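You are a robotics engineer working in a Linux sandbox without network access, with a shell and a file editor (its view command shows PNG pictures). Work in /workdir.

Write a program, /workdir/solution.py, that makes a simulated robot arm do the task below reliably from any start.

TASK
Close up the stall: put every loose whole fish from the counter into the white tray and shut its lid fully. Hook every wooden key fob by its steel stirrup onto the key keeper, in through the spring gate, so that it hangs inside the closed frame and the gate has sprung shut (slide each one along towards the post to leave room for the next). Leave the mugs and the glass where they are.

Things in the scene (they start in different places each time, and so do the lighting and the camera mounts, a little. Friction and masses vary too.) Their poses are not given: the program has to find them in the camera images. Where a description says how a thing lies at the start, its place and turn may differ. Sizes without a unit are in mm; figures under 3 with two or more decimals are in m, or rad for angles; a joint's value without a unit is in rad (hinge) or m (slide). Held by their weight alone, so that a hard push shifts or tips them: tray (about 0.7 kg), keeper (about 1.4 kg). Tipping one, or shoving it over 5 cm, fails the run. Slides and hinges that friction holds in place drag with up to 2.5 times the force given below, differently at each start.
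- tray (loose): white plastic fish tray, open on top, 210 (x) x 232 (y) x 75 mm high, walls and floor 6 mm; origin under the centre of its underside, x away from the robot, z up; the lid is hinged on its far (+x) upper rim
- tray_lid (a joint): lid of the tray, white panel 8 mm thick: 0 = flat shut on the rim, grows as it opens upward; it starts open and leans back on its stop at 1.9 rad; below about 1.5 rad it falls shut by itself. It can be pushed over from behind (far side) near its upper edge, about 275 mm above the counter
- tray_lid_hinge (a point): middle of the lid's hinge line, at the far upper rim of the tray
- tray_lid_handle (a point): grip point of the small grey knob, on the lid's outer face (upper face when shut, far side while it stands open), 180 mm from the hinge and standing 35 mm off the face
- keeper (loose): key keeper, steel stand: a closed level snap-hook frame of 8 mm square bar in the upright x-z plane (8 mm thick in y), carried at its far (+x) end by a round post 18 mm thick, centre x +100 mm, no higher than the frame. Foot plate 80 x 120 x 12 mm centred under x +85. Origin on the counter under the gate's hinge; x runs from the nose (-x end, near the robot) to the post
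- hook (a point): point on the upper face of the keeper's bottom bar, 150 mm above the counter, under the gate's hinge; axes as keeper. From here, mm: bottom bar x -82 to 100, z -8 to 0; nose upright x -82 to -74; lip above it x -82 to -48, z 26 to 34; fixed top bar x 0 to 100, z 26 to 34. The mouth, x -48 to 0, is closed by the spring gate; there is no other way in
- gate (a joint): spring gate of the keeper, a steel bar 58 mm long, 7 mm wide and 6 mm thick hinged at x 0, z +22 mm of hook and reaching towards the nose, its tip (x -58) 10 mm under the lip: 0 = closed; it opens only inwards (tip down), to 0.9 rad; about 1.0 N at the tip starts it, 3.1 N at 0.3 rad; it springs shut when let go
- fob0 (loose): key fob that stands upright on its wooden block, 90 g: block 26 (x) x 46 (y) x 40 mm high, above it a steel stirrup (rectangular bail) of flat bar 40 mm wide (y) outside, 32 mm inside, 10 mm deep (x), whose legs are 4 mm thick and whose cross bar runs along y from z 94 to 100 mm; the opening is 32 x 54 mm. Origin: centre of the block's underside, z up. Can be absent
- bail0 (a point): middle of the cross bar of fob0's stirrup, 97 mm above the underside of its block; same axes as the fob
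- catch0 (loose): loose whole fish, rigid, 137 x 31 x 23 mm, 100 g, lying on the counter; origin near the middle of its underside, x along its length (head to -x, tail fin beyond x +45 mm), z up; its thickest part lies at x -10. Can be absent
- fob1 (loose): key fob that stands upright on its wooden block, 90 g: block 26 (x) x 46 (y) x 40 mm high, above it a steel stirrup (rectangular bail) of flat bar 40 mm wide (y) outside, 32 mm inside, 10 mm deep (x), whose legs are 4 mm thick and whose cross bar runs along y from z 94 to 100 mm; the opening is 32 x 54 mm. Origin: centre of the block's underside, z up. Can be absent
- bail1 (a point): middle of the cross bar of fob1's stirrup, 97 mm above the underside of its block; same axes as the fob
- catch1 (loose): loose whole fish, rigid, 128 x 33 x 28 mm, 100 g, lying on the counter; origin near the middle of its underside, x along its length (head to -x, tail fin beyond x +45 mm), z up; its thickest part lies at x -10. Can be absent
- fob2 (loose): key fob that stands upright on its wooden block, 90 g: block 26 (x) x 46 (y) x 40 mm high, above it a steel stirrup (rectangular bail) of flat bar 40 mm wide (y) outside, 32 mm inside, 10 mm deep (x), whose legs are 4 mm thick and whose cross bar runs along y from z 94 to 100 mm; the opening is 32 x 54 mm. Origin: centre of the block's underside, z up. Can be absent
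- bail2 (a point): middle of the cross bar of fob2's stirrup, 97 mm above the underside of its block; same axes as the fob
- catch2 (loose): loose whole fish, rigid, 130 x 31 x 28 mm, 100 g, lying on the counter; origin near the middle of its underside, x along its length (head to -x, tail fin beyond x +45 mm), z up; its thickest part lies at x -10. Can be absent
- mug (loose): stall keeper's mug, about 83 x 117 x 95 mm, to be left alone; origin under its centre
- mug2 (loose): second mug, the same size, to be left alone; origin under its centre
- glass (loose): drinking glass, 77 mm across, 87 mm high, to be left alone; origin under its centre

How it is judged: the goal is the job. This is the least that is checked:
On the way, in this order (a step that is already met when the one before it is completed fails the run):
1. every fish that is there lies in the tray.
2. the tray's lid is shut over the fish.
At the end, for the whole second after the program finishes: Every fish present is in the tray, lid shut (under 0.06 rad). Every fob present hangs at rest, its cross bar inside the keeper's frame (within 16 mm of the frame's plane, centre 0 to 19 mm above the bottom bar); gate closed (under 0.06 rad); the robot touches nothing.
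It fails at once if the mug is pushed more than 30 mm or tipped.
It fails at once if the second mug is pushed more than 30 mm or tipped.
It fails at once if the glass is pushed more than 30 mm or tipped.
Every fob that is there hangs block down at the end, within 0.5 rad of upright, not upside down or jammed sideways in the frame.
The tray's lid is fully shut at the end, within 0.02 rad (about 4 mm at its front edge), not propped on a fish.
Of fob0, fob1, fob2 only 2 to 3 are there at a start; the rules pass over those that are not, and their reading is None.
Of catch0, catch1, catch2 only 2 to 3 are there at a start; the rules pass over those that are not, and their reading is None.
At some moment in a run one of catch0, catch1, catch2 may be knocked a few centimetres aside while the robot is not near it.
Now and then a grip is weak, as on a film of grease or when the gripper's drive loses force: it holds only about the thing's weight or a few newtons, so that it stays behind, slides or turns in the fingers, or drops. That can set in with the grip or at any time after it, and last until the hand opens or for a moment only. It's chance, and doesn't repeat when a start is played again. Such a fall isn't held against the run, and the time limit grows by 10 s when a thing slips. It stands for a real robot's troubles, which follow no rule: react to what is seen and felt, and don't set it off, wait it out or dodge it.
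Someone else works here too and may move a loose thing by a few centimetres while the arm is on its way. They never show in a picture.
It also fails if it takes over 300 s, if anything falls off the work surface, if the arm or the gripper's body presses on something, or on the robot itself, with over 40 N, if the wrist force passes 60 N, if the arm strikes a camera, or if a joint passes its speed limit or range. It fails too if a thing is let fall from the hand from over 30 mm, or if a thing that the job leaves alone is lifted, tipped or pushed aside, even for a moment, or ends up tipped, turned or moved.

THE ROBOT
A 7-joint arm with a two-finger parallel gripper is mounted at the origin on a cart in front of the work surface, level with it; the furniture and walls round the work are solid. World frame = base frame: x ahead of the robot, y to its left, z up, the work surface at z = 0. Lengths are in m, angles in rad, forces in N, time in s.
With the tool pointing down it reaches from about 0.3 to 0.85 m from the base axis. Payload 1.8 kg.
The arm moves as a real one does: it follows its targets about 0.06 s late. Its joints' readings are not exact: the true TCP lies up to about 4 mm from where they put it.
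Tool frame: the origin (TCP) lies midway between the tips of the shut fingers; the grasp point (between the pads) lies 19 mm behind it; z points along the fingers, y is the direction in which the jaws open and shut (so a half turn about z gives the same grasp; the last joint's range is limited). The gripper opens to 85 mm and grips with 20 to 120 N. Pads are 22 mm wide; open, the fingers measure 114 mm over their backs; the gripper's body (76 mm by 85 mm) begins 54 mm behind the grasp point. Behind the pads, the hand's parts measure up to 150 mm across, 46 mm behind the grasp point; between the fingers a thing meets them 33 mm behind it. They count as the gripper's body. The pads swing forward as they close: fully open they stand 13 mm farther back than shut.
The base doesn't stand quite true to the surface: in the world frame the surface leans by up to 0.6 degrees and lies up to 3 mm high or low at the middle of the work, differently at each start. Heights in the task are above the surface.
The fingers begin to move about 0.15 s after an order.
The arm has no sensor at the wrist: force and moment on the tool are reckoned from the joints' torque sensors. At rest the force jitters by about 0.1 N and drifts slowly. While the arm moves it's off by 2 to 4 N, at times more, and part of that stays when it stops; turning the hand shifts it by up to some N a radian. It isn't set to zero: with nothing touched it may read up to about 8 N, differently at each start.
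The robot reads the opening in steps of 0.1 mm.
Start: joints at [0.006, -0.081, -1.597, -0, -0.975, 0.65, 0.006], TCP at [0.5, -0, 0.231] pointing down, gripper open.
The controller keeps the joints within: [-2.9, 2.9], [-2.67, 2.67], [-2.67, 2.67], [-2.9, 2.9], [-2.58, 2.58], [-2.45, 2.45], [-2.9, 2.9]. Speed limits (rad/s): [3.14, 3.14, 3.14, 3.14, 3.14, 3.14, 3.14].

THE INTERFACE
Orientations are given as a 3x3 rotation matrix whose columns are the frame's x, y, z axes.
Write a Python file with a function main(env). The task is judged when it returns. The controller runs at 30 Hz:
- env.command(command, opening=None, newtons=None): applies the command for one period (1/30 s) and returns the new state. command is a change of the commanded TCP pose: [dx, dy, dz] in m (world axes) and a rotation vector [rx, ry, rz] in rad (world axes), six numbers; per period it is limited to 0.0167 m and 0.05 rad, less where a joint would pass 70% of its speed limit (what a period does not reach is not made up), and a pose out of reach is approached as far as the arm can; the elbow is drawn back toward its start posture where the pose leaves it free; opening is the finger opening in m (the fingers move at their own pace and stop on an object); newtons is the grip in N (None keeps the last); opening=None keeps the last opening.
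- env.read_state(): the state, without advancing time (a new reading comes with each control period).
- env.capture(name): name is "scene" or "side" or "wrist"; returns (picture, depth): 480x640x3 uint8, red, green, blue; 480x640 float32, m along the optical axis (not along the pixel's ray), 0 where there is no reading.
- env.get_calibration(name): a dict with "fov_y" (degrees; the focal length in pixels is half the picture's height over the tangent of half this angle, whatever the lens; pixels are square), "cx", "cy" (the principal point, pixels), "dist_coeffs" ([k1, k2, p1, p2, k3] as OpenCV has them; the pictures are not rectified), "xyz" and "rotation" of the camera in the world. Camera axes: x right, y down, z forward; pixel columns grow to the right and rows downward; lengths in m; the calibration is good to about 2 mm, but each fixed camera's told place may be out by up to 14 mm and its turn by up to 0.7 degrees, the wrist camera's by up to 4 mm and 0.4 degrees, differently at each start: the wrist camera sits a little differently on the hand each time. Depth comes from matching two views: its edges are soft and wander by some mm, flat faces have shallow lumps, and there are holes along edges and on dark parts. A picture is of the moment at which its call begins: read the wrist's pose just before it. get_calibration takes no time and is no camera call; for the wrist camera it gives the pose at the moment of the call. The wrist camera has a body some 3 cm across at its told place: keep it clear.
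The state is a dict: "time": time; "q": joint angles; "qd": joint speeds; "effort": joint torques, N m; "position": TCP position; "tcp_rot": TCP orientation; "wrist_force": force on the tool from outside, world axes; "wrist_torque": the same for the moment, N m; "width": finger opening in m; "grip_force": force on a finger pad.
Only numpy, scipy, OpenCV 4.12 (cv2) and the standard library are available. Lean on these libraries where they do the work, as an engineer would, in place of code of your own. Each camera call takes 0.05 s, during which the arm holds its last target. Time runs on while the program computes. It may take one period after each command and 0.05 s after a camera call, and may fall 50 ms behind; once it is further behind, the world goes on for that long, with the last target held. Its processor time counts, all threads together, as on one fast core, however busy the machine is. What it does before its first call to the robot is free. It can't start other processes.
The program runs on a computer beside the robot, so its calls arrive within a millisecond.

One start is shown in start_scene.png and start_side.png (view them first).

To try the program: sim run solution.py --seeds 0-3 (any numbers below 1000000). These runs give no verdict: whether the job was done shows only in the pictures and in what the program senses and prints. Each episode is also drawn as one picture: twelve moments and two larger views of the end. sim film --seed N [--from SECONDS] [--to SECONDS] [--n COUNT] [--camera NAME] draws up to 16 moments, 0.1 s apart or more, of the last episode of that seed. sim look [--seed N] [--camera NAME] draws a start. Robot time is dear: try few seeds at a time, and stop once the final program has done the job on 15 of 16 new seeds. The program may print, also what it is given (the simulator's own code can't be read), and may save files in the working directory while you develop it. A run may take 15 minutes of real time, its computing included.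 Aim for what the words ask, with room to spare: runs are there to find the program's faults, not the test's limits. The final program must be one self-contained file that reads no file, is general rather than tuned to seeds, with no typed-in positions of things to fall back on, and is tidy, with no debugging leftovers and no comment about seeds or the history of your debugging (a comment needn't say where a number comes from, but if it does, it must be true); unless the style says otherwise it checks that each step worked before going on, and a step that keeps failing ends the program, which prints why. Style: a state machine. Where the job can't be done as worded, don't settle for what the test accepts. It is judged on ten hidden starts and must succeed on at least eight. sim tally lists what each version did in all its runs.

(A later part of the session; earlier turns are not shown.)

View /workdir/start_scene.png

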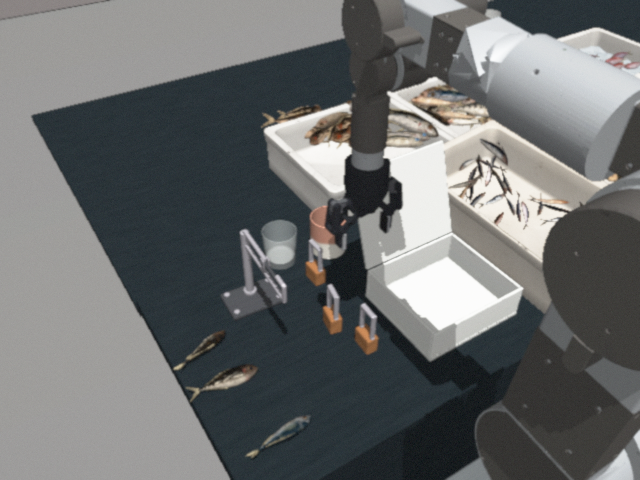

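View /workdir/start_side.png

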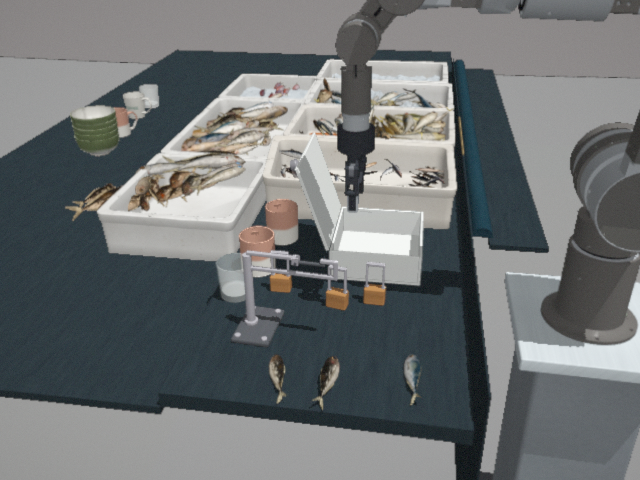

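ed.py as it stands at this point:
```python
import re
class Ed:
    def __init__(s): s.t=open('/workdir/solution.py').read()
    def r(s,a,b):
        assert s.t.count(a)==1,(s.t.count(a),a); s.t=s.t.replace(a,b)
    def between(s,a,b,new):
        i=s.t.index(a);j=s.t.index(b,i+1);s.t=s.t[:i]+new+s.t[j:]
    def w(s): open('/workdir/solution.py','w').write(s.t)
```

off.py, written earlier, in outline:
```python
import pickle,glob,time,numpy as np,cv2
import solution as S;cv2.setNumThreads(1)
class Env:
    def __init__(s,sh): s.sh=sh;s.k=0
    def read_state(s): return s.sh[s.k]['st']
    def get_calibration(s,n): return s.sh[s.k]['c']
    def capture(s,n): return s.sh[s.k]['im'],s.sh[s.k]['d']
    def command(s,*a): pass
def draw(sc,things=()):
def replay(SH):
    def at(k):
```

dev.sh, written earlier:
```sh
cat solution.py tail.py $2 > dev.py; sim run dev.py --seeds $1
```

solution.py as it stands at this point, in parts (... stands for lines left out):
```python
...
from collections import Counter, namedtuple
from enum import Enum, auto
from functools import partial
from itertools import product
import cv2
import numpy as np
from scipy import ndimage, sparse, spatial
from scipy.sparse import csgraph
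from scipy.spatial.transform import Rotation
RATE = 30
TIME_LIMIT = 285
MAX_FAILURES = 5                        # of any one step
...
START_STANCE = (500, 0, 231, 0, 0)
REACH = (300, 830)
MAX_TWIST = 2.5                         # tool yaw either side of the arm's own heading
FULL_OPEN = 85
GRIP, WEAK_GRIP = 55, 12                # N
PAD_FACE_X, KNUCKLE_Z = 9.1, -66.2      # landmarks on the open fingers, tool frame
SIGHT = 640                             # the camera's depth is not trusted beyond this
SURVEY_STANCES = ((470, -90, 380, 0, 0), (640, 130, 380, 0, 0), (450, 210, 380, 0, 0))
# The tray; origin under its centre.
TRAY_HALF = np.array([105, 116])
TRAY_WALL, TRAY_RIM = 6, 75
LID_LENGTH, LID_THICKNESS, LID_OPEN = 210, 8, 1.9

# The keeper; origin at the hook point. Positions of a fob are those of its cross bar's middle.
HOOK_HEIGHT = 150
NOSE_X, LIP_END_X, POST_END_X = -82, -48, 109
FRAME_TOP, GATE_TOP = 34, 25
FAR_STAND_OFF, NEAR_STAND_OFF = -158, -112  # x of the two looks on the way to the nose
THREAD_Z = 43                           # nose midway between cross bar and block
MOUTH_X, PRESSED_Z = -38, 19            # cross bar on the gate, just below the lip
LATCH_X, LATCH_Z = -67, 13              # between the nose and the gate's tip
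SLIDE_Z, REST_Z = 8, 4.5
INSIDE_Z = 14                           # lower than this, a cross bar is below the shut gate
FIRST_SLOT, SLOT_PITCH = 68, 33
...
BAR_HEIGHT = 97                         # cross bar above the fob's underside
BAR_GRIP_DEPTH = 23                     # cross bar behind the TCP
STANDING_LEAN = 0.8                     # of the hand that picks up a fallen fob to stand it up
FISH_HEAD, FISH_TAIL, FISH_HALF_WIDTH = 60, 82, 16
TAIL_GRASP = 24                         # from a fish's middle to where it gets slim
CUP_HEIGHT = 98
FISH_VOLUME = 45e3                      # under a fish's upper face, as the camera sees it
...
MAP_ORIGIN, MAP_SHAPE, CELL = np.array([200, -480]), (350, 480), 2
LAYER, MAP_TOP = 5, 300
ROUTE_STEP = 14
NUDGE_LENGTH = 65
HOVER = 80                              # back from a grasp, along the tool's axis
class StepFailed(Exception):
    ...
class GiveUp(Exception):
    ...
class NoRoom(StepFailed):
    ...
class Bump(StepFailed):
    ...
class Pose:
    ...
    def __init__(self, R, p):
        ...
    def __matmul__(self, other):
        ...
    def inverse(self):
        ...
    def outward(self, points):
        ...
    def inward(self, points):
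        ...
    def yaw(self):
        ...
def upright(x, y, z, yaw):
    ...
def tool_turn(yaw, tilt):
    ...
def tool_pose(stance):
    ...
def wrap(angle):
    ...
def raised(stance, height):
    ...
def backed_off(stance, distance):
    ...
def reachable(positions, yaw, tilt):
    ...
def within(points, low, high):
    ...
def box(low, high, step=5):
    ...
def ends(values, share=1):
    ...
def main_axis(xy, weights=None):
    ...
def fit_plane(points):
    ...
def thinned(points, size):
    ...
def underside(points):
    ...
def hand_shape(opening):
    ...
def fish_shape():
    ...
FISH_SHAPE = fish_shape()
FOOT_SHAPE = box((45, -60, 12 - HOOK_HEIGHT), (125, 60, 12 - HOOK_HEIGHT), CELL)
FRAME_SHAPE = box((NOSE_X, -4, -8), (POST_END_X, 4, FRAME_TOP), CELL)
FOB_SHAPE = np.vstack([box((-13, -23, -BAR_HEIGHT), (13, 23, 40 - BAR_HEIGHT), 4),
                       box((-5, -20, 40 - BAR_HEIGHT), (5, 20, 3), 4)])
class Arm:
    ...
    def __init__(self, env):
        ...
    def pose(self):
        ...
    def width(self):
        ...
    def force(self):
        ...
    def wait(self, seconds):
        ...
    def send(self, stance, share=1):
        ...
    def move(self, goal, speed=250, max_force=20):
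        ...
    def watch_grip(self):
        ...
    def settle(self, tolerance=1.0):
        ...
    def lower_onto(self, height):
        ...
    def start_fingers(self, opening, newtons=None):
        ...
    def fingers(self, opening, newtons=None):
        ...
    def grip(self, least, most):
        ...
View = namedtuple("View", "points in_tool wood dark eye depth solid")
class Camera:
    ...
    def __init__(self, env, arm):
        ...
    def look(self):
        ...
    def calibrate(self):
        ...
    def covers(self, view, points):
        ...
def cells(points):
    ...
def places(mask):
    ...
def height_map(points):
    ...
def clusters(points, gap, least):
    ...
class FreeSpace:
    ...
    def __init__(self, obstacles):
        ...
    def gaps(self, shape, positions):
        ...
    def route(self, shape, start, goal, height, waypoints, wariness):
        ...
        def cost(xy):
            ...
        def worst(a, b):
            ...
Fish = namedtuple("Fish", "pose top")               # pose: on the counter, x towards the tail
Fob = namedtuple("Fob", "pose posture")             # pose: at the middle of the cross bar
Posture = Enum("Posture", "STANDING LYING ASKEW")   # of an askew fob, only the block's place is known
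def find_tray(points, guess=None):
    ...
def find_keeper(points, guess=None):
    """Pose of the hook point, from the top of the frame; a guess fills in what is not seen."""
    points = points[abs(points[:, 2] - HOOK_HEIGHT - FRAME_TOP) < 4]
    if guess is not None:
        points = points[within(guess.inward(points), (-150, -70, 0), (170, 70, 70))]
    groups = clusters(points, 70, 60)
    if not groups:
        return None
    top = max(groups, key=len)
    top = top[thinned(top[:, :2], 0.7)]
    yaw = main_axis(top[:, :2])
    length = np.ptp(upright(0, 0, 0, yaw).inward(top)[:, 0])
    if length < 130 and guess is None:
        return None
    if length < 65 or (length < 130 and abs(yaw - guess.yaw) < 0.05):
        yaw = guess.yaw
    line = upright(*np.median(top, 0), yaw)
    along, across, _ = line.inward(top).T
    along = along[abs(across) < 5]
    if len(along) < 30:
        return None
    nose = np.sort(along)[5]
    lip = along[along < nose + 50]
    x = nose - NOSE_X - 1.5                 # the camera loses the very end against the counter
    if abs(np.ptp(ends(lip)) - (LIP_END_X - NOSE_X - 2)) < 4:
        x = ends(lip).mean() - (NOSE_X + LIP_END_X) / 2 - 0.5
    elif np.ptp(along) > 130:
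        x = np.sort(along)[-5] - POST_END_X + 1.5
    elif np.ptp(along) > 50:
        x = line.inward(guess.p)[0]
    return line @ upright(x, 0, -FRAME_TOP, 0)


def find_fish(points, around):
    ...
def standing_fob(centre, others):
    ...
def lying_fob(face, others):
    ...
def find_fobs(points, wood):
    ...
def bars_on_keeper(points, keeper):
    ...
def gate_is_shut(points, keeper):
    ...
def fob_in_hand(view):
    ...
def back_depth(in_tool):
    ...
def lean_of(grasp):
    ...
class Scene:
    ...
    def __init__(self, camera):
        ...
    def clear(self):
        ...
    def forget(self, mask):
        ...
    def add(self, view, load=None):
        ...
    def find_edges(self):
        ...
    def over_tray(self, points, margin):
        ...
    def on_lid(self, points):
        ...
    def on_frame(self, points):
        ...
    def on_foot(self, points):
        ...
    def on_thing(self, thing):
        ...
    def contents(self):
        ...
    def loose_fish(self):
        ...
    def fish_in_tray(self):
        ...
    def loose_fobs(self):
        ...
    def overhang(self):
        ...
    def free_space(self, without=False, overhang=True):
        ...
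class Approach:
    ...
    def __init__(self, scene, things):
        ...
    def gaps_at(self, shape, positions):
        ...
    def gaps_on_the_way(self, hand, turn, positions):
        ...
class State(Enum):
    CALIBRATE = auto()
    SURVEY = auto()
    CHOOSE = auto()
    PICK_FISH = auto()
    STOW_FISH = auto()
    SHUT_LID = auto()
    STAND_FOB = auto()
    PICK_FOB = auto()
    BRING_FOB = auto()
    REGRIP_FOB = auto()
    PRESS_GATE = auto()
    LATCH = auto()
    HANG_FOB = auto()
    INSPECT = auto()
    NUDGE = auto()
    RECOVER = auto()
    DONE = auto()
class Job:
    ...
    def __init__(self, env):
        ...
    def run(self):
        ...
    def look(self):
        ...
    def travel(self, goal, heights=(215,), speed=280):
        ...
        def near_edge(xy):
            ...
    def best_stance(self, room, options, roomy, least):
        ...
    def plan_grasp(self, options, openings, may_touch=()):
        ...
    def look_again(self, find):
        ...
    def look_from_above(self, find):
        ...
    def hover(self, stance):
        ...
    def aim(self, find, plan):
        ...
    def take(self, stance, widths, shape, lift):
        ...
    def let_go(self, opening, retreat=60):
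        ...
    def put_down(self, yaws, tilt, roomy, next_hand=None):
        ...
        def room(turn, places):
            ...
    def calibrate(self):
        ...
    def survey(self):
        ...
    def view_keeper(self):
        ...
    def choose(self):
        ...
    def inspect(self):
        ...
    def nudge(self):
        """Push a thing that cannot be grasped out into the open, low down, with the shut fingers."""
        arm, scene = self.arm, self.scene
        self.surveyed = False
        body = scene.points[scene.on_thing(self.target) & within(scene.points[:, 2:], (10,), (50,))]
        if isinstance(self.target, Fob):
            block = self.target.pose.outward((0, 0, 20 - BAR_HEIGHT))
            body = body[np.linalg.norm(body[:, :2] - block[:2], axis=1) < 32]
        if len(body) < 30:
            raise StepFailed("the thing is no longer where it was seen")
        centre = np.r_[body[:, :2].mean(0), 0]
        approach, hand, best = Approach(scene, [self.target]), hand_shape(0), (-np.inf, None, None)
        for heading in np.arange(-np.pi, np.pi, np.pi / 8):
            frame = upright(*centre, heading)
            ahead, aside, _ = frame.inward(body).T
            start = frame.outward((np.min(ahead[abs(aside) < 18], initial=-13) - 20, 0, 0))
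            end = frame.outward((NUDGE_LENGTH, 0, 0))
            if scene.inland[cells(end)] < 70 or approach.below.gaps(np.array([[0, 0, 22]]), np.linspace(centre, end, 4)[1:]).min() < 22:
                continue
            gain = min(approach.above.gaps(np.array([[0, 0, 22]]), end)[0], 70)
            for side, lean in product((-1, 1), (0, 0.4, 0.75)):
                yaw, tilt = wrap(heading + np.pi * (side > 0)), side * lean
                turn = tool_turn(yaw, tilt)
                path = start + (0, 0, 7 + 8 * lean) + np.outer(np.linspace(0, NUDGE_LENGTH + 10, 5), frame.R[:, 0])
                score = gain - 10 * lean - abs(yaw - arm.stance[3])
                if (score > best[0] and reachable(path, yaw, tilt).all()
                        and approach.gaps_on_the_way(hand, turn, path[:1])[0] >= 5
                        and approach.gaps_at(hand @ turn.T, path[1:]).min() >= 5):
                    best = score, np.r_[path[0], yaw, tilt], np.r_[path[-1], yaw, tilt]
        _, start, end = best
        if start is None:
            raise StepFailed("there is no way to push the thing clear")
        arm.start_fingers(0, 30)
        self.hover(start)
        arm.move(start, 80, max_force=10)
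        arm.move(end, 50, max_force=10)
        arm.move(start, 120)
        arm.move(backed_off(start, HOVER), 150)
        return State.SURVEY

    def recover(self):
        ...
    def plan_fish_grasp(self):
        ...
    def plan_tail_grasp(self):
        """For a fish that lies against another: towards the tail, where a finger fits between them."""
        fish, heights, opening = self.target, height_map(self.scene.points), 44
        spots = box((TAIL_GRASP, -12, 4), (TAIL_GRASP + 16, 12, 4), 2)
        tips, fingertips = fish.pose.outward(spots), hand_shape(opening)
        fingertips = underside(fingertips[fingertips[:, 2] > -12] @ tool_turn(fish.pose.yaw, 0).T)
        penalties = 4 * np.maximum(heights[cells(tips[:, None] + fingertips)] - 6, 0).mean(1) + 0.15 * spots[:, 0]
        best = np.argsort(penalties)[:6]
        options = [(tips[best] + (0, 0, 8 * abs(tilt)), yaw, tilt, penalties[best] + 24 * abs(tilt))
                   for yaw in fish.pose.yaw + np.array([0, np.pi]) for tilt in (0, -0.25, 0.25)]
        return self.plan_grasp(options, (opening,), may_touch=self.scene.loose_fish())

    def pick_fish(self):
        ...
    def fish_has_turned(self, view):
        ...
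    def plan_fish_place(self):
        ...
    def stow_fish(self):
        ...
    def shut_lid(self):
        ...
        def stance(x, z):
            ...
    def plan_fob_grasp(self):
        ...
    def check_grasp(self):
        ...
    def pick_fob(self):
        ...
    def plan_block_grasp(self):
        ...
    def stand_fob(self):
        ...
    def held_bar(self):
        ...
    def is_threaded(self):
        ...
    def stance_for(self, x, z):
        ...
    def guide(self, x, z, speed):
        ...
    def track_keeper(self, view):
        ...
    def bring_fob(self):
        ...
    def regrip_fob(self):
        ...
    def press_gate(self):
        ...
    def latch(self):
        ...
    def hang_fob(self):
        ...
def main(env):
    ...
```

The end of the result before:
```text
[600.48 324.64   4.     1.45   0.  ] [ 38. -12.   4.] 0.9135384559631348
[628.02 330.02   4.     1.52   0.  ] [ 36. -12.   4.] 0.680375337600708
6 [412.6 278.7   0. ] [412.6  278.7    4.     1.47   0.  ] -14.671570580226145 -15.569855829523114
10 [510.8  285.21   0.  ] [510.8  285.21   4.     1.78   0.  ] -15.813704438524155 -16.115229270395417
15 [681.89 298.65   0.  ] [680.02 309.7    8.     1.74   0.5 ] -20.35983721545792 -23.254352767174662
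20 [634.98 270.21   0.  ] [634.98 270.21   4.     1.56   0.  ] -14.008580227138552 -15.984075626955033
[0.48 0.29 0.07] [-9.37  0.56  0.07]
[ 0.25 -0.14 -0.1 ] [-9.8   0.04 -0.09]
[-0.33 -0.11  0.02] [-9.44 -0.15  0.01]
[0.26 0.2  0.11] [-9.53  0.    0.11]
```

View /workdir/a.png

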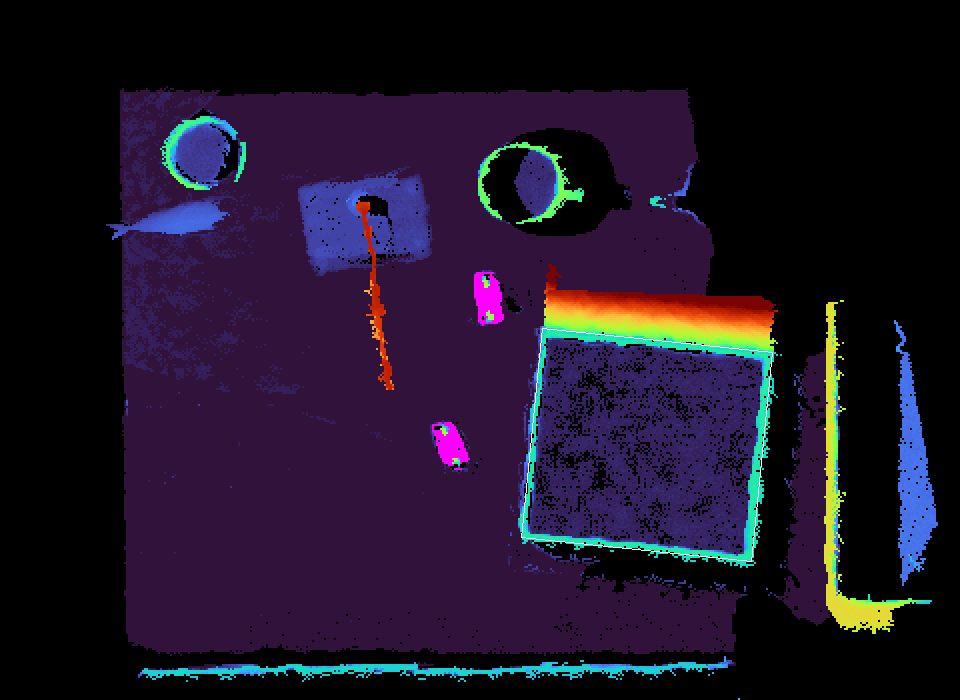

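```bash
cd /workdir; python3 - <<'E'
from ed import *
e=Ed()
e.r("- POST_END_X + 1.5","- POST_X + 1")
e.r("NOSE_X, LIP_END_X, POST_END_X = -82, -48, 109","NOSE_X, LIP_END_X, POST_X, POST_END_X = -82, -48, 100, 109")
e.between("        fish, heights, opening = self.target","        best = np.argsort(penalties)",'''        fish, points, opening = self.target, self.scene.points, 38
        spots = box((TAIL_GRASP, -10, 4), (TAIL_GRASP + 16, 10, 4), 2)
        tips, turn = fish.pose.outward(spots), tool_turn(fish.pose.yaw, 0)
        hand = hand_shape(opening)
        fingertips, jaws = hand[hand[:, 2] > -12], box((-11, -opening / 2, 0), (11, opening / 2, 0), CELL)
        neighbours = points[abs(fish.pose.inward(points)[:, 1]) > 17]

        def bulk(shape, among):
            return np.maximum(height_map(among)[cells(tips[:, None] + underside(shape @ turn.T))] - 6, 0).mean(1)

        penalties = 4 * bulk(fingertips, points) + 20 * bulk(jaws, neighbours) + 0.15 * spots[:, 0]
''')
e.r('''            if scene.inland[cells(end)] < 70 or approach.below.gaps(np.array([[0, 0, 22]]), np.linspace(centre, end, 4)[1:]).min() < 22:
                continue
''','''            if scene.inland[cells(end)] < 70 or approach.below.gaps(outline, np.linspace(centre, end, 6)[1:]).min() < 4:
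                continue
''')
e.r("        approach, hand, best = Approach(","        outline = (body - centre) * (1, 1, 0) + (0, 0, 15)\n        approach, hand, best = Approach(")
e.w()
E
cat > t3.py <<'E'
from off import *
A=load(35771);j,at=replay(A);sc=j.scene
for k in range(3,6): sc.add(at(k))
sc.clear()
for k in range(11,15): sc.add(at(k))
sc.find_edges();fs=sc.loose_fish()
for j.target in fs: t=time.time();s=j.plan_fish_grasp();print(s,j.target.pose.inward(s[:3]),time.time()-t)
B=load(34792);j,at=replay(B);I=[]
for k,s in enumerate(B):
  if s['state']=='survey' and abs(s['st']['position'][0]-.64)<.01:
    P=at(k).points;G=P[(np.linalg.norm(P[:,:2]-(748,276),axis=1)<50)&(P[:,2]>60)];c=np.linalg.lstsq(np.c_[2*G[:,:2],np.ones(len(G))],(G[:,:2]**2).sum(1),rcond=None)[0];print(k,c[:2],np.sqrt(c[2]+c[:2]@c[:2]),np.percentile(G[:,2],(50,99)),len(G));I.append(s['im'][:200,:300,::-1])
cv2.imwrite('a.png',cv2.resize(np.hstack(I[:3]),None,fx=2,fy=2))
E
OPENBLAS_NUM_THREADS=1 python3 t3.py
cat > drop.py <<'E'

def bx(j): return j.held_bar()[0] if j.grasp is not None else -999
def bz(j): return j.held_bar()[2] if j.grasp is not None else -999
PLANS={36738:[('bring_fob',lambda j:-99<bx(j)<-90 and 40<bz(j)<46 and abs(j.held_bar()[1])<5)],
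 33440:[('bring_fob',lambda j:-125<bx(j)<-110 and bz(j)>40 and abs(j.held_bar()[1])<5),('latch',lambda j:bx(j)<-46)],
 35410:[('bring_fob',lambda j:-106<bx(j)<-95 and 40<bz(j)<46 and abs(j.held_bar()[1])<5),('bring_fob',lambda j:bz(j)>20 and bx(j)<-140)]}
NOFISH={36738,33440,35410}
def SETUP(job,rec):
    rec.todo=list(PLANS.get(rec.tag,[]));rec.n=0
    if rec.tag in NOFISH: job.scene.loose_fish=lambda:[];job.scene.fish_in_tray=lambda:9
def PRE(s,a):
    if not hasattr(s,'todo'): return a
    j=s.job
    if s.n:
        s.n-=1
        if s.n==0: return (a[0],0,55)
    elif s.todo and j.arm.held_width and s.state==s.todo[0][0] and s.todo[0][1](j):
        s.todo.pop(0);s.n=10;print('DROP',round(s.e.read_state()['time'],1),j.arm.stance);return (a[0],j.arm.width()/1000+.008,55)
    return a
E
mkdir -p keep; mv d/r_35771* d/r_34792* keep/; rm d/r_*; time sh dev.sh 1,3,4,12 drop.py > o2.txt;  grep -v "survey $\|press_gate\|calibrate" o2.txt | cut -c1-170
```

```text
[578.88 329.26   4.     1.45   0.  ] [40. 10.  4.] 1.4085605144500732
[624.12 332.21   4.     1.52   0.  ] [38. -8.  4.] 1.0622103214263916
4 [743.27 273.44] 36.75892286901821 [71.86 80.65] 1499
18 [744.07 273.57] 36.527133594725704 [71.99 80.39] 1452
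25 [744.07 273.12] 36.724695329937255 [72.09 80.34] 1508
30 [743.94 273.31] 36.868108137418 [72.18 80.77] 1537
50 [743.85 273.53] 36.54693967747732 [72.   80.51] 1534
seed 1: ran (78.71 s, 3.23 s of it while the program computed)
  peaks (forces smoothed over 0.04 s; joint_speed as a share of its limit): {'wrist_N': 34.43, 'joint_speed': 0.43}; upsets: ['catch1 knocked at 44.2 s']
  printed:
    tag 36738
    6.1 #6 choose 
    6.1 #6 shut_lid 
    16.2 #11 choose [458.54  94.99  95.97] Posture.STANDING
    17.4 #12 pick_fob [457.35  94.52  95.63   1.47   0.  ] 38.9 [  1.22   0.   -23.47]
    DROP 28.1 [426.26 184.95 169.51   0.02  -0.  ]
    23 s, BRING_FOB: the grip has gone weak
    28.6 #16 recover 
    36.0 #20 choose [570.46  93.13  22.54] Posture.LYING
    36 s, STAND_FOB: there is no room for the hand round the thing
    37 s, NUDGE: there is no way to push the thing clear
    37.6 #21 recover 
    45.4 #25 choose [566.11  83.38  21.1 ] Posture.LYING
    45 s, STAND_FOB: there is no room for the hand round the thing
    47 s, NUDGE: there is no way to push the thing clear
    47.0 #26 recover 
    54.9 #30 choose [563.89  81.28  20.48] Posture.LYING
    55 s, STAND_FOB: there is no room for the hand round the thing
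    56 s, NUDGE: there is no way to push the thing clear
    56.6 #31 recover 
    64.4 #35 choose [565.72  83.26  21.34] Posture.LYING
    64 s, STAND_FOB: there is no room for the hand round the thing
    66 s, NUDGE: the hand met something with 19 N
    67.8 #36 recover 
    75.9 #40 choose [565.32  87.57  22.2 ] Posture.LYING
    76 s, STAND_FOB: there is no room for the hand round the thing
    Stopped: STAND_FOB keeps failing: there is no room for the hand round the thing.
    dips []
    real 227 captures 41 44
seed 3: ran (129.81 s, 2.06 s of it while the program computed)
  peaks (forces smoothed over 0.04 s; joint_speed as a share of its limit): {'wrist_N': 5.25, 'joint_speed': 0.55}; upsets: ['catch0 was moved 25 mm at 19.9 s', 'catch2 k
  printed:
    tag 33440
    6.1 #6 choose 
    6.1 #6 shut_lid 
    16.5 #11 choose [479.56  93.95  95.74] Posture.STANDING
    17.8 #12 pick_fob [479.13  92.71  95.03   1.45   0.  ] 38.9 [  0.96   0.   -23.26]
    DROP 26.8 [415.07 161.76 169.56   0.08  -0.  ]
    23 s, BRING_FOB: the fob is not in the hand
    27.3 #16 recover 
    34.9 #20 choose [452.73 282.01  23.06] Posture.LYING
    34.9 #20 stand_fob 
    58.7 #25 choose [354.18 221.35  95.03] Posture.STANDING
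    58.7 #25 pick_fob [358.62 224.36  95.26  -0.03   0.  ] 38.9 [  0.42   0.   -23.33]
    64.7 #28 bring_fob [-37.93  -0.02  43.21] [  0.42   0.   -23.3 ] 0.007 [532.23 171.43 149.29] 0.08
    DROP 71.5 [482.89 167.48 142.67   0.08  -0.  ]
    71 s, LATCH: the grip has gone weak
    72.0 #32 recover 
    80.2 #36 choose 
    80 s, REGRIP_FOB: the fob's block is not under its cross bar
    83.4 #37 recover 
    91.3 #41 choose 
    91 s, REGRIP_FOB: the fob's block is not under its cross bar
    94.7 #42 recover 
    102.6 #46 choose 
    103 s, REGRIP_FOB: the fob's block is not under its cross bar
    105.9 #47 recover 
    113.8 #51 choose 
    114 s, REGRIP_FOB: the fob's block is not under its cross bar
    117.2 #52 recover 
    125.1 #56 choose 
    125 s, REGRIP_FOB: the fob's block is not under its cross bar
    Stopped: REGRIP_FOB keeps failing: the fob's block is not under its cross bar.
    dips [105.72 128.32]
    real 328 captures 57 52
seed 4: ran (150.97 s, 3.98 s of it while the program computed)
  peaks (forces smoothed over 0.04 s; joint_speed as a share of its limit): {'wrist_N': 6.45, 'joint_speed': 0.36}
  printed:
    tag 35410
    5.9 #6 choose 
    5.9 #6 shut_lid 
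    15.9 #11 choose [662.49  82.21  95.47] Posture.STANDING
    17.3 #12 pick_fob [663.6   82.62  96.21  -1.67   0.  ] 38.9 [ -0.27   0.   -23.9 ]
    DROP 29.0 [390.37 176.77 170.54  -0.1    0.01]
    23 s, BRING_FOB: the grip has gone weak
    29.6 #16 recover 
    37.1 #20 choose [263.51 112.81  15.  ] Posture.LYING
    37 s, STAND_FOB: there is no room for the hand round the thing
    39.0 #21 nudge 
    52.4 #25 choose [518.89  57.51  96.61] Posture.STANDING
    52.4 #25 pick_fob [518.6   57.27  96.51  -1.68   0.  ] 38.9 [ -0.25   0.   -23.7 ]
    DROP 62.0 [338.69 202.26 156.01  -0.19   0.  ]
    58 s, BRING_FOB: the fob is not in the hand
    62.4 #28 recover 
    73.2 #32 choose [334.7  212.1   94.61] Posture.STANDING
    73.2 #32 pick_fob [341.35 216.14  97.18  -0.28   0.  ] 38.8 [  1.22   0.   -23.53]
    77.7 #34 bring_fob [-37.94  -0.02  43.21] [  1.3    0.   -23.55] -0.0 [494.36 176.35 151.55] -0.191
    83.7 #38 latch [-67.23   0.02  13.15] [  1.18   0.   -23.57] 0.004 [494.36 176.35 151.55] -0.191
    85.3 #39 hang_fob [67.53  2.74] [493.91 172.06 150.34]
    91.4 #40 choose [426.17  76.37  97.52] Posture.STANDING
    91.4 #40 pick_fob [426.22  77.88  96.73  -1.57   0.  ] 38.9 [  0.     0.   -23.73]
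    97.0 #42 bring_fob [-38.17   0.31  43.2 ] [ -0.06   0.   -23.69] 0.006 [494.29 176.06 151.52] -0.192
    104.7 #46 latch [-67.14  -0.    13.19] [ -0.06   0.   -23.72] 0.005 [494.29 176.06 151.52] -0.192
    106.3 #47 hang_fob [34.33  3.14 67.4   3.18] [493.81 172.74 150.35]
    111.8 #48 choose [426.22  77.88  97.73] Posture.STANDING
    118.0 #52 choose [426.22  77.88  97.73] Posture.STANDING
    118 s, INSPECT: a fob is neither inside the frame nor on the counter
    118.5 #53 recover 
    125.7 #57 choose [426.22  77.88  97.73] Posture.STANDING
    126 s, INSPECT: a fob is neither inside the frame nor on the counter
    126.3 #58 recover 
    133.5 #62 choose [426.22  77.88  97.73] Posture.STANDING
    133 s, INSPECT: a fob is neither inside the frame nor on the counter
    134.1 #63 recover 
    141.2 #67 choose [426.22  77.88  97.73] Posture.STANDING
    141 s, INSPECT: a fob is neither inside the frame nor on the counter
    141.8 #68 recover 
    149.0 #72 choose [426.22  77.88  97.73] Posture.STANDING
    149 s, INSPECT: a fob is neither inside the frame nor on the counter
    Stopped: INSPECT keeps failing: a fob is neither inside the frame nor on the counter.
    dips [30.43]
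    real 366 captures 73 71
seed 12: ran (73.21 s, 5.62 s of it while the program computed)
  peaks (forces smoothed over 0.04 s; joint_speed as a share of its limit): {'wrist_N': 4.23, 'joint_speed': 0.61}; upsets: ['catch0 knocked at 16.7 s']
  printed:
    tag 35771
    6.3 #6 choose [402.72 279.15   0.  ] 22.225256
    6.3 #6 pick_fish [407.17 285.42  49.    -1.31   0.  ] 26.4 None
    12.5 #8 stow_fish 1.1
    21.2 #10 choose [520.13 288.71   0.  ] 24.4341
    21 s, PICK_FISH: there is no room for the hand round the thing
    26 s, NUDGE: there is no way to push the thing clear
    26.6 #11 recover 
    34.0 #14 choose [582.38 285.98   0.  ] 23.224405
    34 s, PICK_FISH: there is no room for the hand round the thing
    38 s, NUDGE: there is no way to push the thing clear
    38.1 #15 recover 
    45.5 #18 choose [581.88 288.38   0.  ] 23.836931
    46 s, PICK_FISH: there is no room for the hand round the thing
    49 s, NUDGE: there is no way to push the thing clear
    49.4 #19 recover 
    56.9 #22 choose [583.45 284.22   0.  ] 23.588451
    57 s, PICK_FISH: there is no room for the hand round the thing
    61 s, NUDGE: there is no way to push the thing clear
    60.7 #23 recover 
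    68.2 #26 choose [582.21 288.16   0.  ] 23.242044
    68 s, PICK_FISH: there is no room for the hand round the thing
    Stopped: PICK_FISH keeps failing: there is no room for the hand round the thing.
    dips []
    real 215 captures 27 30
seed 1 drawn, picture: /workdir/pics/film_30_1.png
seed 3 drawn, picture: /workdir/pics/film_30_3.png
seed 4 drawn, picture: /workdir/pics/film_30_4.png
seed 12 drawn, picture: /workdir/pics/film_30_12.png
4 run

real	6m29.078s
user	0m0.072s
sys	0m0.022s
```

```bash
cd /workdir; python3 -c "
from off import *
A=load(36738);B=load(33440);C=load(35410);D=load(35771)
I=[A[16],A[20],A[35],A[40], B[35],B[36],B[41],B[56], C[16],C[20],C[21],C[69],D[10],D[14],C[28],C[71]]
cv2.imwrite('a.png',np.vstack([np.hstack([s['im'][...,::-1] for s in I[i:i+4]]) for i in (0,4,8,12)]))
"; sim film --seed 4 --from 28.5 --to 47 --n 16 --camera side
```

View /workdir/a.png

```text
picture: /workdir/pics/part_2_4.png
```

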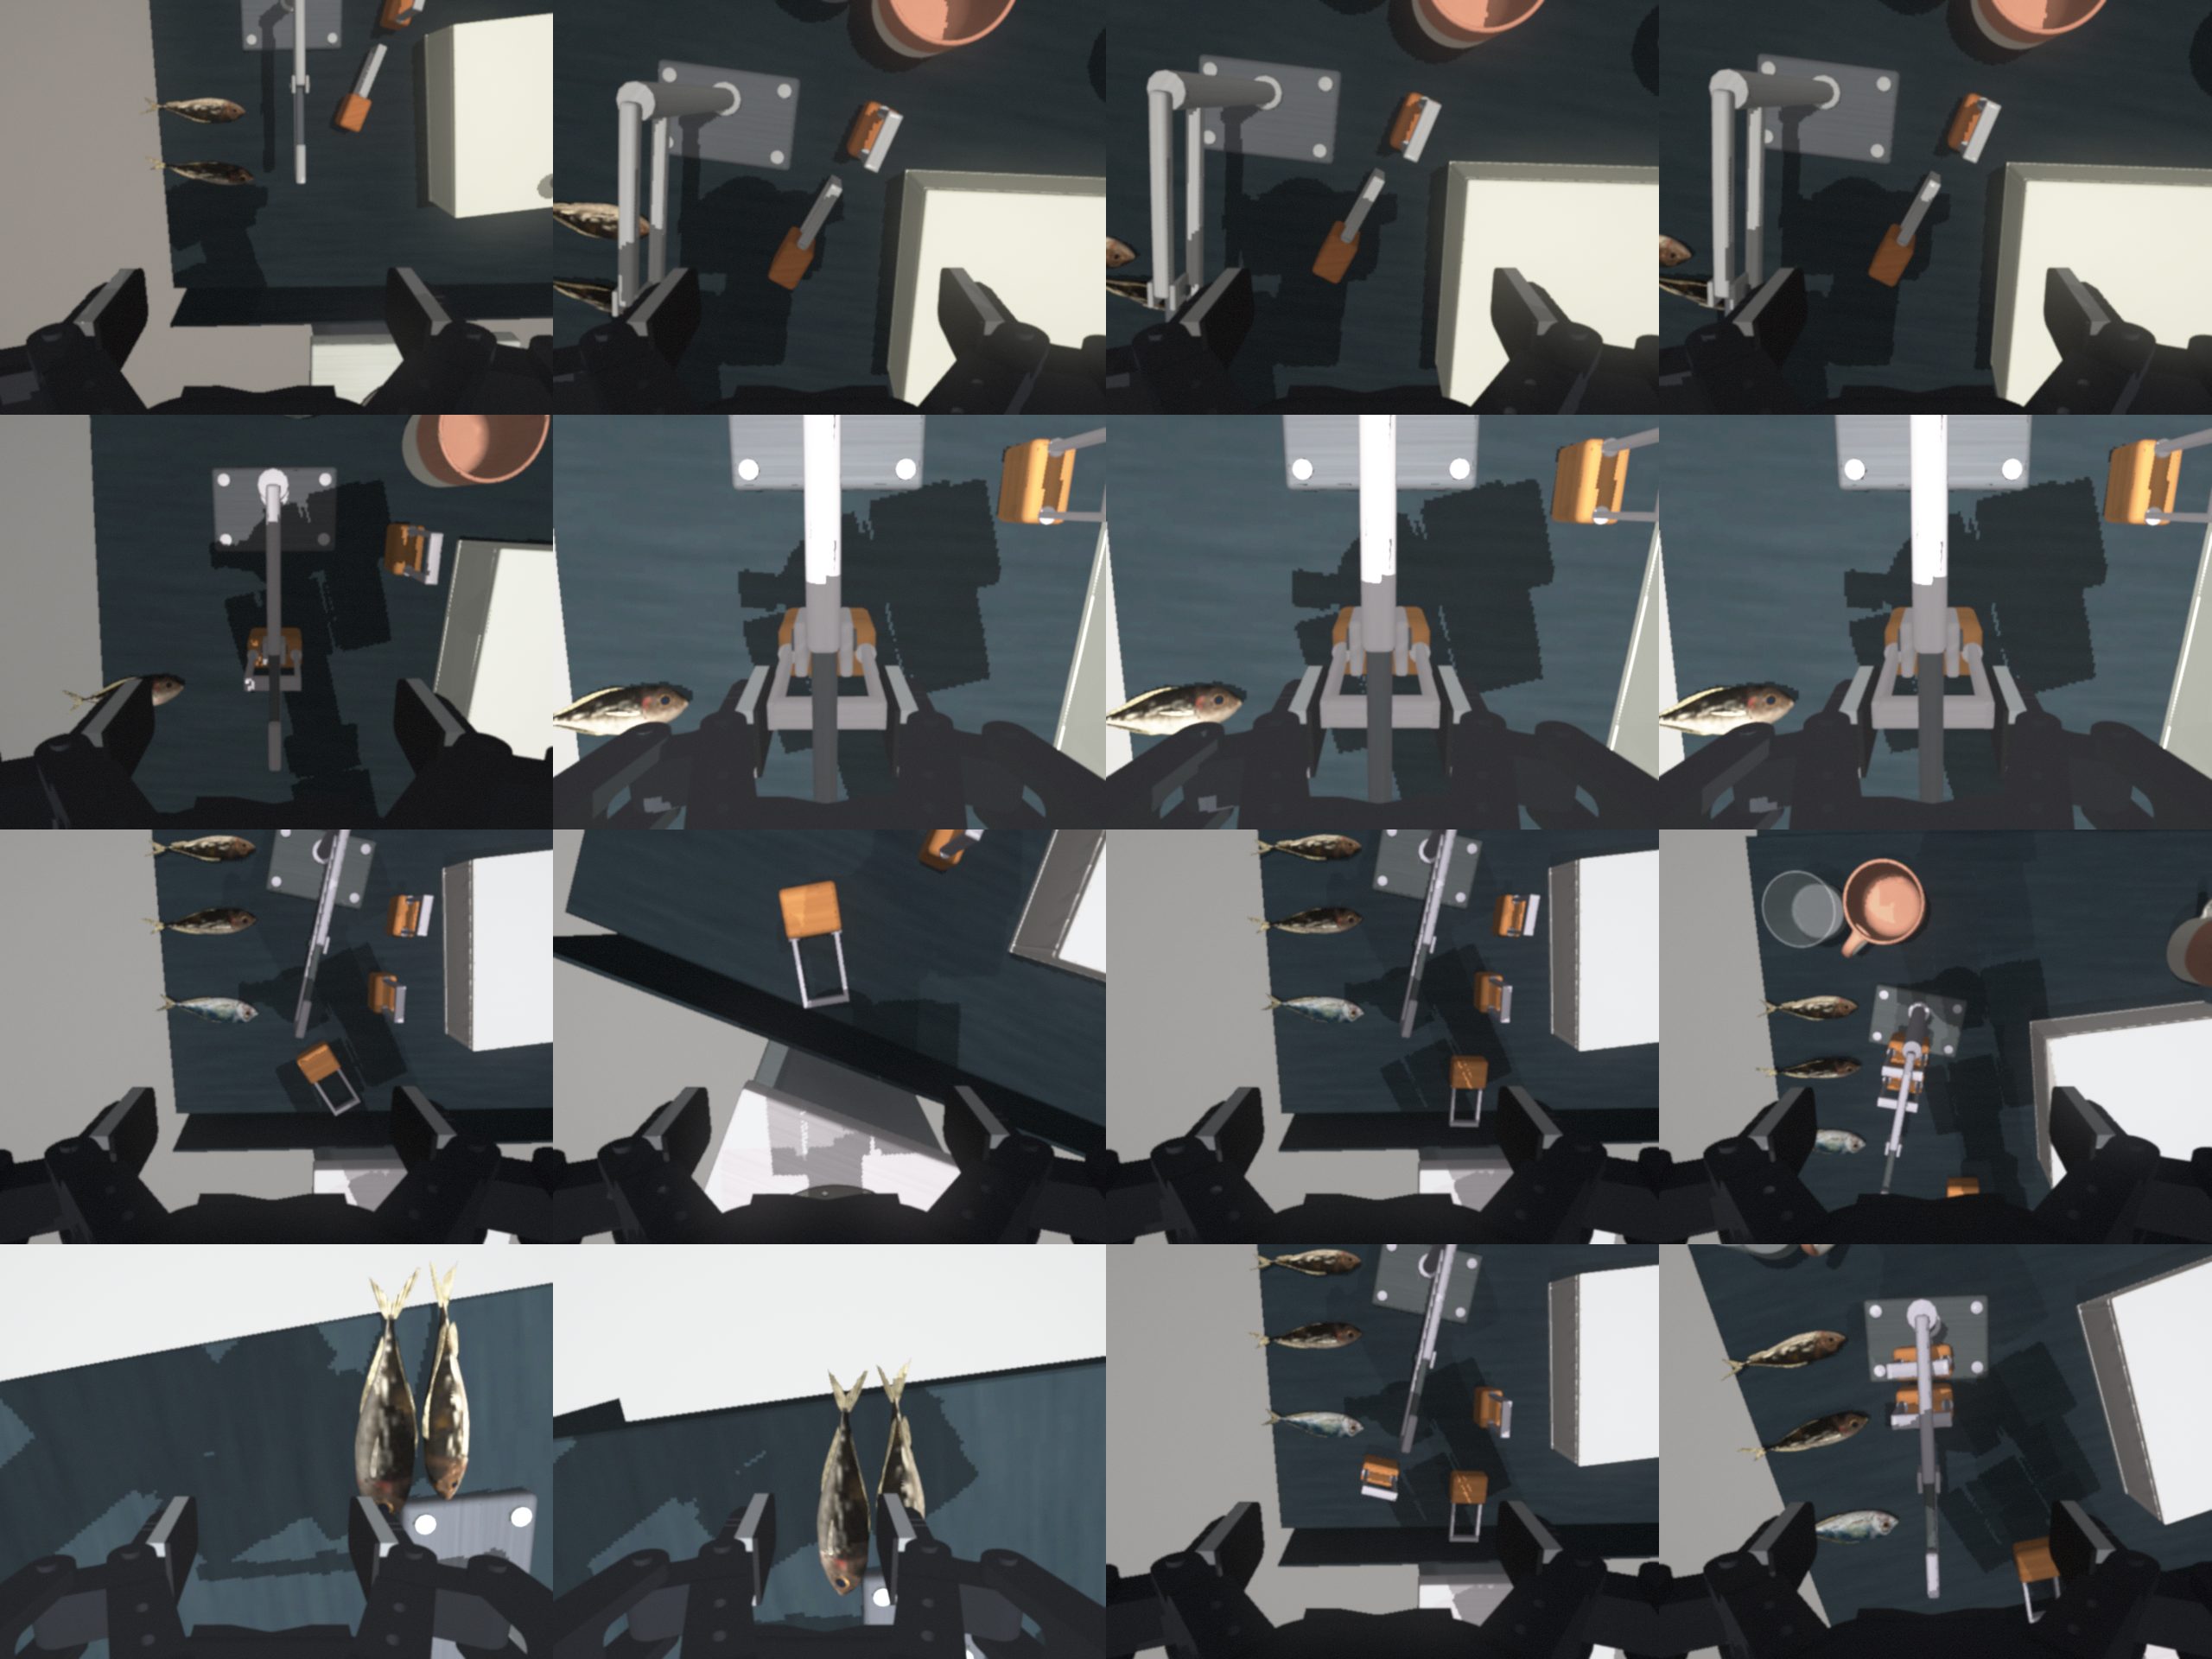

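```bash
cd /workdir; cat > t4.py <<'E'
from off import *
def dbg(j):
    def bs(room,options,roomy,least):
        for p,yaw,tilt,pen in options:
            p=np.atleast_2d(p);yaw=S.wrap(yaw);print('     ',p[0],round(yaw,2),round(tilt,2),room(S.tool_turn(yaw,tilt),p),S.reachable(p,yaw,tilt).astype(int))
        return S.Job.best_stance(j,room,options,roomy,least)
    return bs
V=[]
A=load(35771);j,at=replay(A);sc=j.scene
for k in range(11,15): sc.add(at(k))
sc.find_edges();fs=sc.loose_fish();print([(f.pose.p,f.pose.yaw,f.top) for f in fs]);j.target=fs[0];j.best_stance=dbg(j);V.append(draw(sc,[f.pose for f in fs]))
try:print(j.plan_tail_grasp())
except S.NoRoom:pass
for tag,ks in((36738,range(16,21)),(35410,range(16,21))):
  A=load(tag);j,at=replay(A);sc=j.scene;sc.lid_open=False
  for k in ks: sc.add(at(k))
  sc.find_edges();fo=sc.loose_fobs();print([(f.pose.p,f.posture) for f in fo]);j.target=[f for f in fo if f.posture.name=='LYING'][0];j.best_stance=dbg(j);V.append(draw(sc,[f.pose for f in fo]));print(j.target.pose.R)
  try:print(j.plan_block_grasp())
  except S.NoRoom:pass
cv2.imwrite('a.png',np.hstack([v[:,100:750] for v in V]))
E
OPENBLAS_NUM_THREADS=1 python3 t4.py
```

View /workdir/a.png

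```text
[(array([588.21, 283.55,   0.  ]), np.float64(-1.7480984990010784), np.float32(23.31592))]
      [575.04 255.43   4.  ] -1.75 0 [0. 0. 0. 0. 0. 0.] [1 1 1 1 1 1]
      [575.04 255.43   6.  ] -1.75 -0.25 [0. 0. 0. 0. 0. 0.] [1 1 1 1 1 1]
      [575.04 255.43   6.  ] -1.75 0.25 [0. 0. 0. 0. 0. 0.] [1 1 1 1 1 1]
      [575.04 255.43   4.  ] 1.39 0 [0. 0. 0. 0. 0. 0.] [1 1 1 1 1 1]
      [575.04 255.43   6.  ] 1.39 -0.25 [0. 0. 0. 0. 0. 0.] [1 1 1 1 1 1]
      [575.04 255.43   6.  ] 1.39 0.25 [0. 0. 0. 0. 0. 0.] [1 1 1 1 1 1]
[(array([564.82,  81.05,  22.23]), <Posture.LYING: 2>), (array([614.4 ,  62.53,  96.12]), <Posture.STANDING: 1>)]
[[-0.01  0.39  0.92]
 [-0.02  0.92 -0.39]
 [-1.   -0.02 -0.  ]]
      [489.82 112.82  16.17] -0.4 0.8 [0.] [1]
      [490.75 112.43  15.28] -0.4 0.65 [0.] [1]
      [492.92 111.51  13.99] -0.4 0.35 [0.] [1]
      [495.76 110.3   13.44] -0.4 0 [0.] [1]
      [498.21 109.27  13.84] -0.4 -0.3 [0.] [1]
      [500.09 108.47  14.77] -0.4 -0.55 [0.] [1]
      [489.82 112.82  16.17] 2.74 -0.8 [0.] [0]
      [490.75 112.43  15.28] 2.74 -0.65 [2.] [0]
      [492.92 111.51  13.99] 2.74 -0.35 [14.] [0]
      [495.76 110.3   13.44] 2.74 0 [0.] [0]
      [498.21 109.27  13.84] 2.74 0.3 [0.] [1]
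      [500.09 108.47  14.77] 2.74 0.55 [0.] [1]
      [489.82 112.82  16.17] -0.4 0.8 [0.] [1]
      [490.75 112.43  15.28] -0.4 0.65 [0.] [1]
      [492.92 111.51  13.99] -0.4 0.35 [0.] [1]
      [495.76 110.3   13.44] -0.4 0 [2.] [1]
      [498.21 109.27  13.84] -0.4 -0.3 [0.] [1]
      [500.09 108.47  14.77] -0.4 -0.55 [0.] [1]
      [489.82 112.82  16.17] 2.74 -0.8 [0.] [0]
      [490.75 112.43  15.28] 2.74 -0.65 [2.] [0]
      [492.92 111.51  13.99] 2.74 -0.35 [19.] [0]
      [495.76 110.3   13.44] 2.74 0 [2.] [0]
      [498.21 109.27  13.84] 2.74 0.3 [0.] [1]
      [500.09 108.47  14.77] 2.74 0.55 [0.] [1]
[(array([264.63, 114.28,  12.99]), <Posture.LYING: 2>), (array([424.87,  76.44,  96.3 ]), <Posture.STANDING: 1>), (array([518.79,  57.36,  96.69]), <Posture.STANDING: 1>)]
[[ 0.01  0.54 -0.84]
 [ 0.01 -0.84 -0.54]
 [-1.    0.   -0.01]]
      [333.03 158.51  12.  ] -2.57 0.8 [0.] [0]
      [332.18 157.96  10.5 ] -2.57 0.65 [0.] [0]
      [330.2  156.68   7.5 ] -2.57 0.35 [0.] [0]
      [327.61 155.01   4.9 ] -2.57 0 [27.] [0]
      [325.37 153.56   7.  ] -2.57 -0.3 [0.] [0]
      [323.66 152.45   9.5 ] -2.57 -0.55 [0.] [0]
      [333.03 158.51  12.  ] 0.57 -0.8 [0.] [0]
      [332.18 157.96  10.5 ] 0.57 -0.65 [0.] [0]
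      [330.2  156.68   7.5 ] 0.57 -0.35 [13.] [0]
      [327.61 155.01   4.9 ] 0.57 0 [3.96] [1]
      [325.37 153.56   7.  ] 0.57 0.3 [0.] [1]
      [323.66 152.45   9.5 ] 0.57 0.55 [0.] [1]
      [333.03 158.51  12.  ] -2.57 0.8 [0.] [0]
      [332.18 157.96  10.5 ] -2.57 0.65 [0.] [0]
      [330.2  156.68   7.5 ] -2.57 0.35 [0.] [0]
      [327.61 155.01   4.9 ] -2.57 0 [32.] [0]
      [325.37 153.56   7.  ] -2.57 -0.3 [0.] [0]
      [323.66 152.45   9.5 ] -2.57 -0.55 [0.] [0]
      [333.03 158.51  12.  ] 0.57 -0.8 [0.] [0]
      [332.18 157.96  10.5 ] 0.57 -0.65 [0.] [0]
      [330.2  156.68   7.5 ] 0.57 -0.35 [13.] [0]
      [327.61 155.01   4.9 ] 0.57 0 [3.96] [1]
      [325.37 153.56   7.  ] 0.57 0.3 [0.] [1]
      [323.66 152.45   9.5 ] 0.57 0.55 [0.] [1]
```

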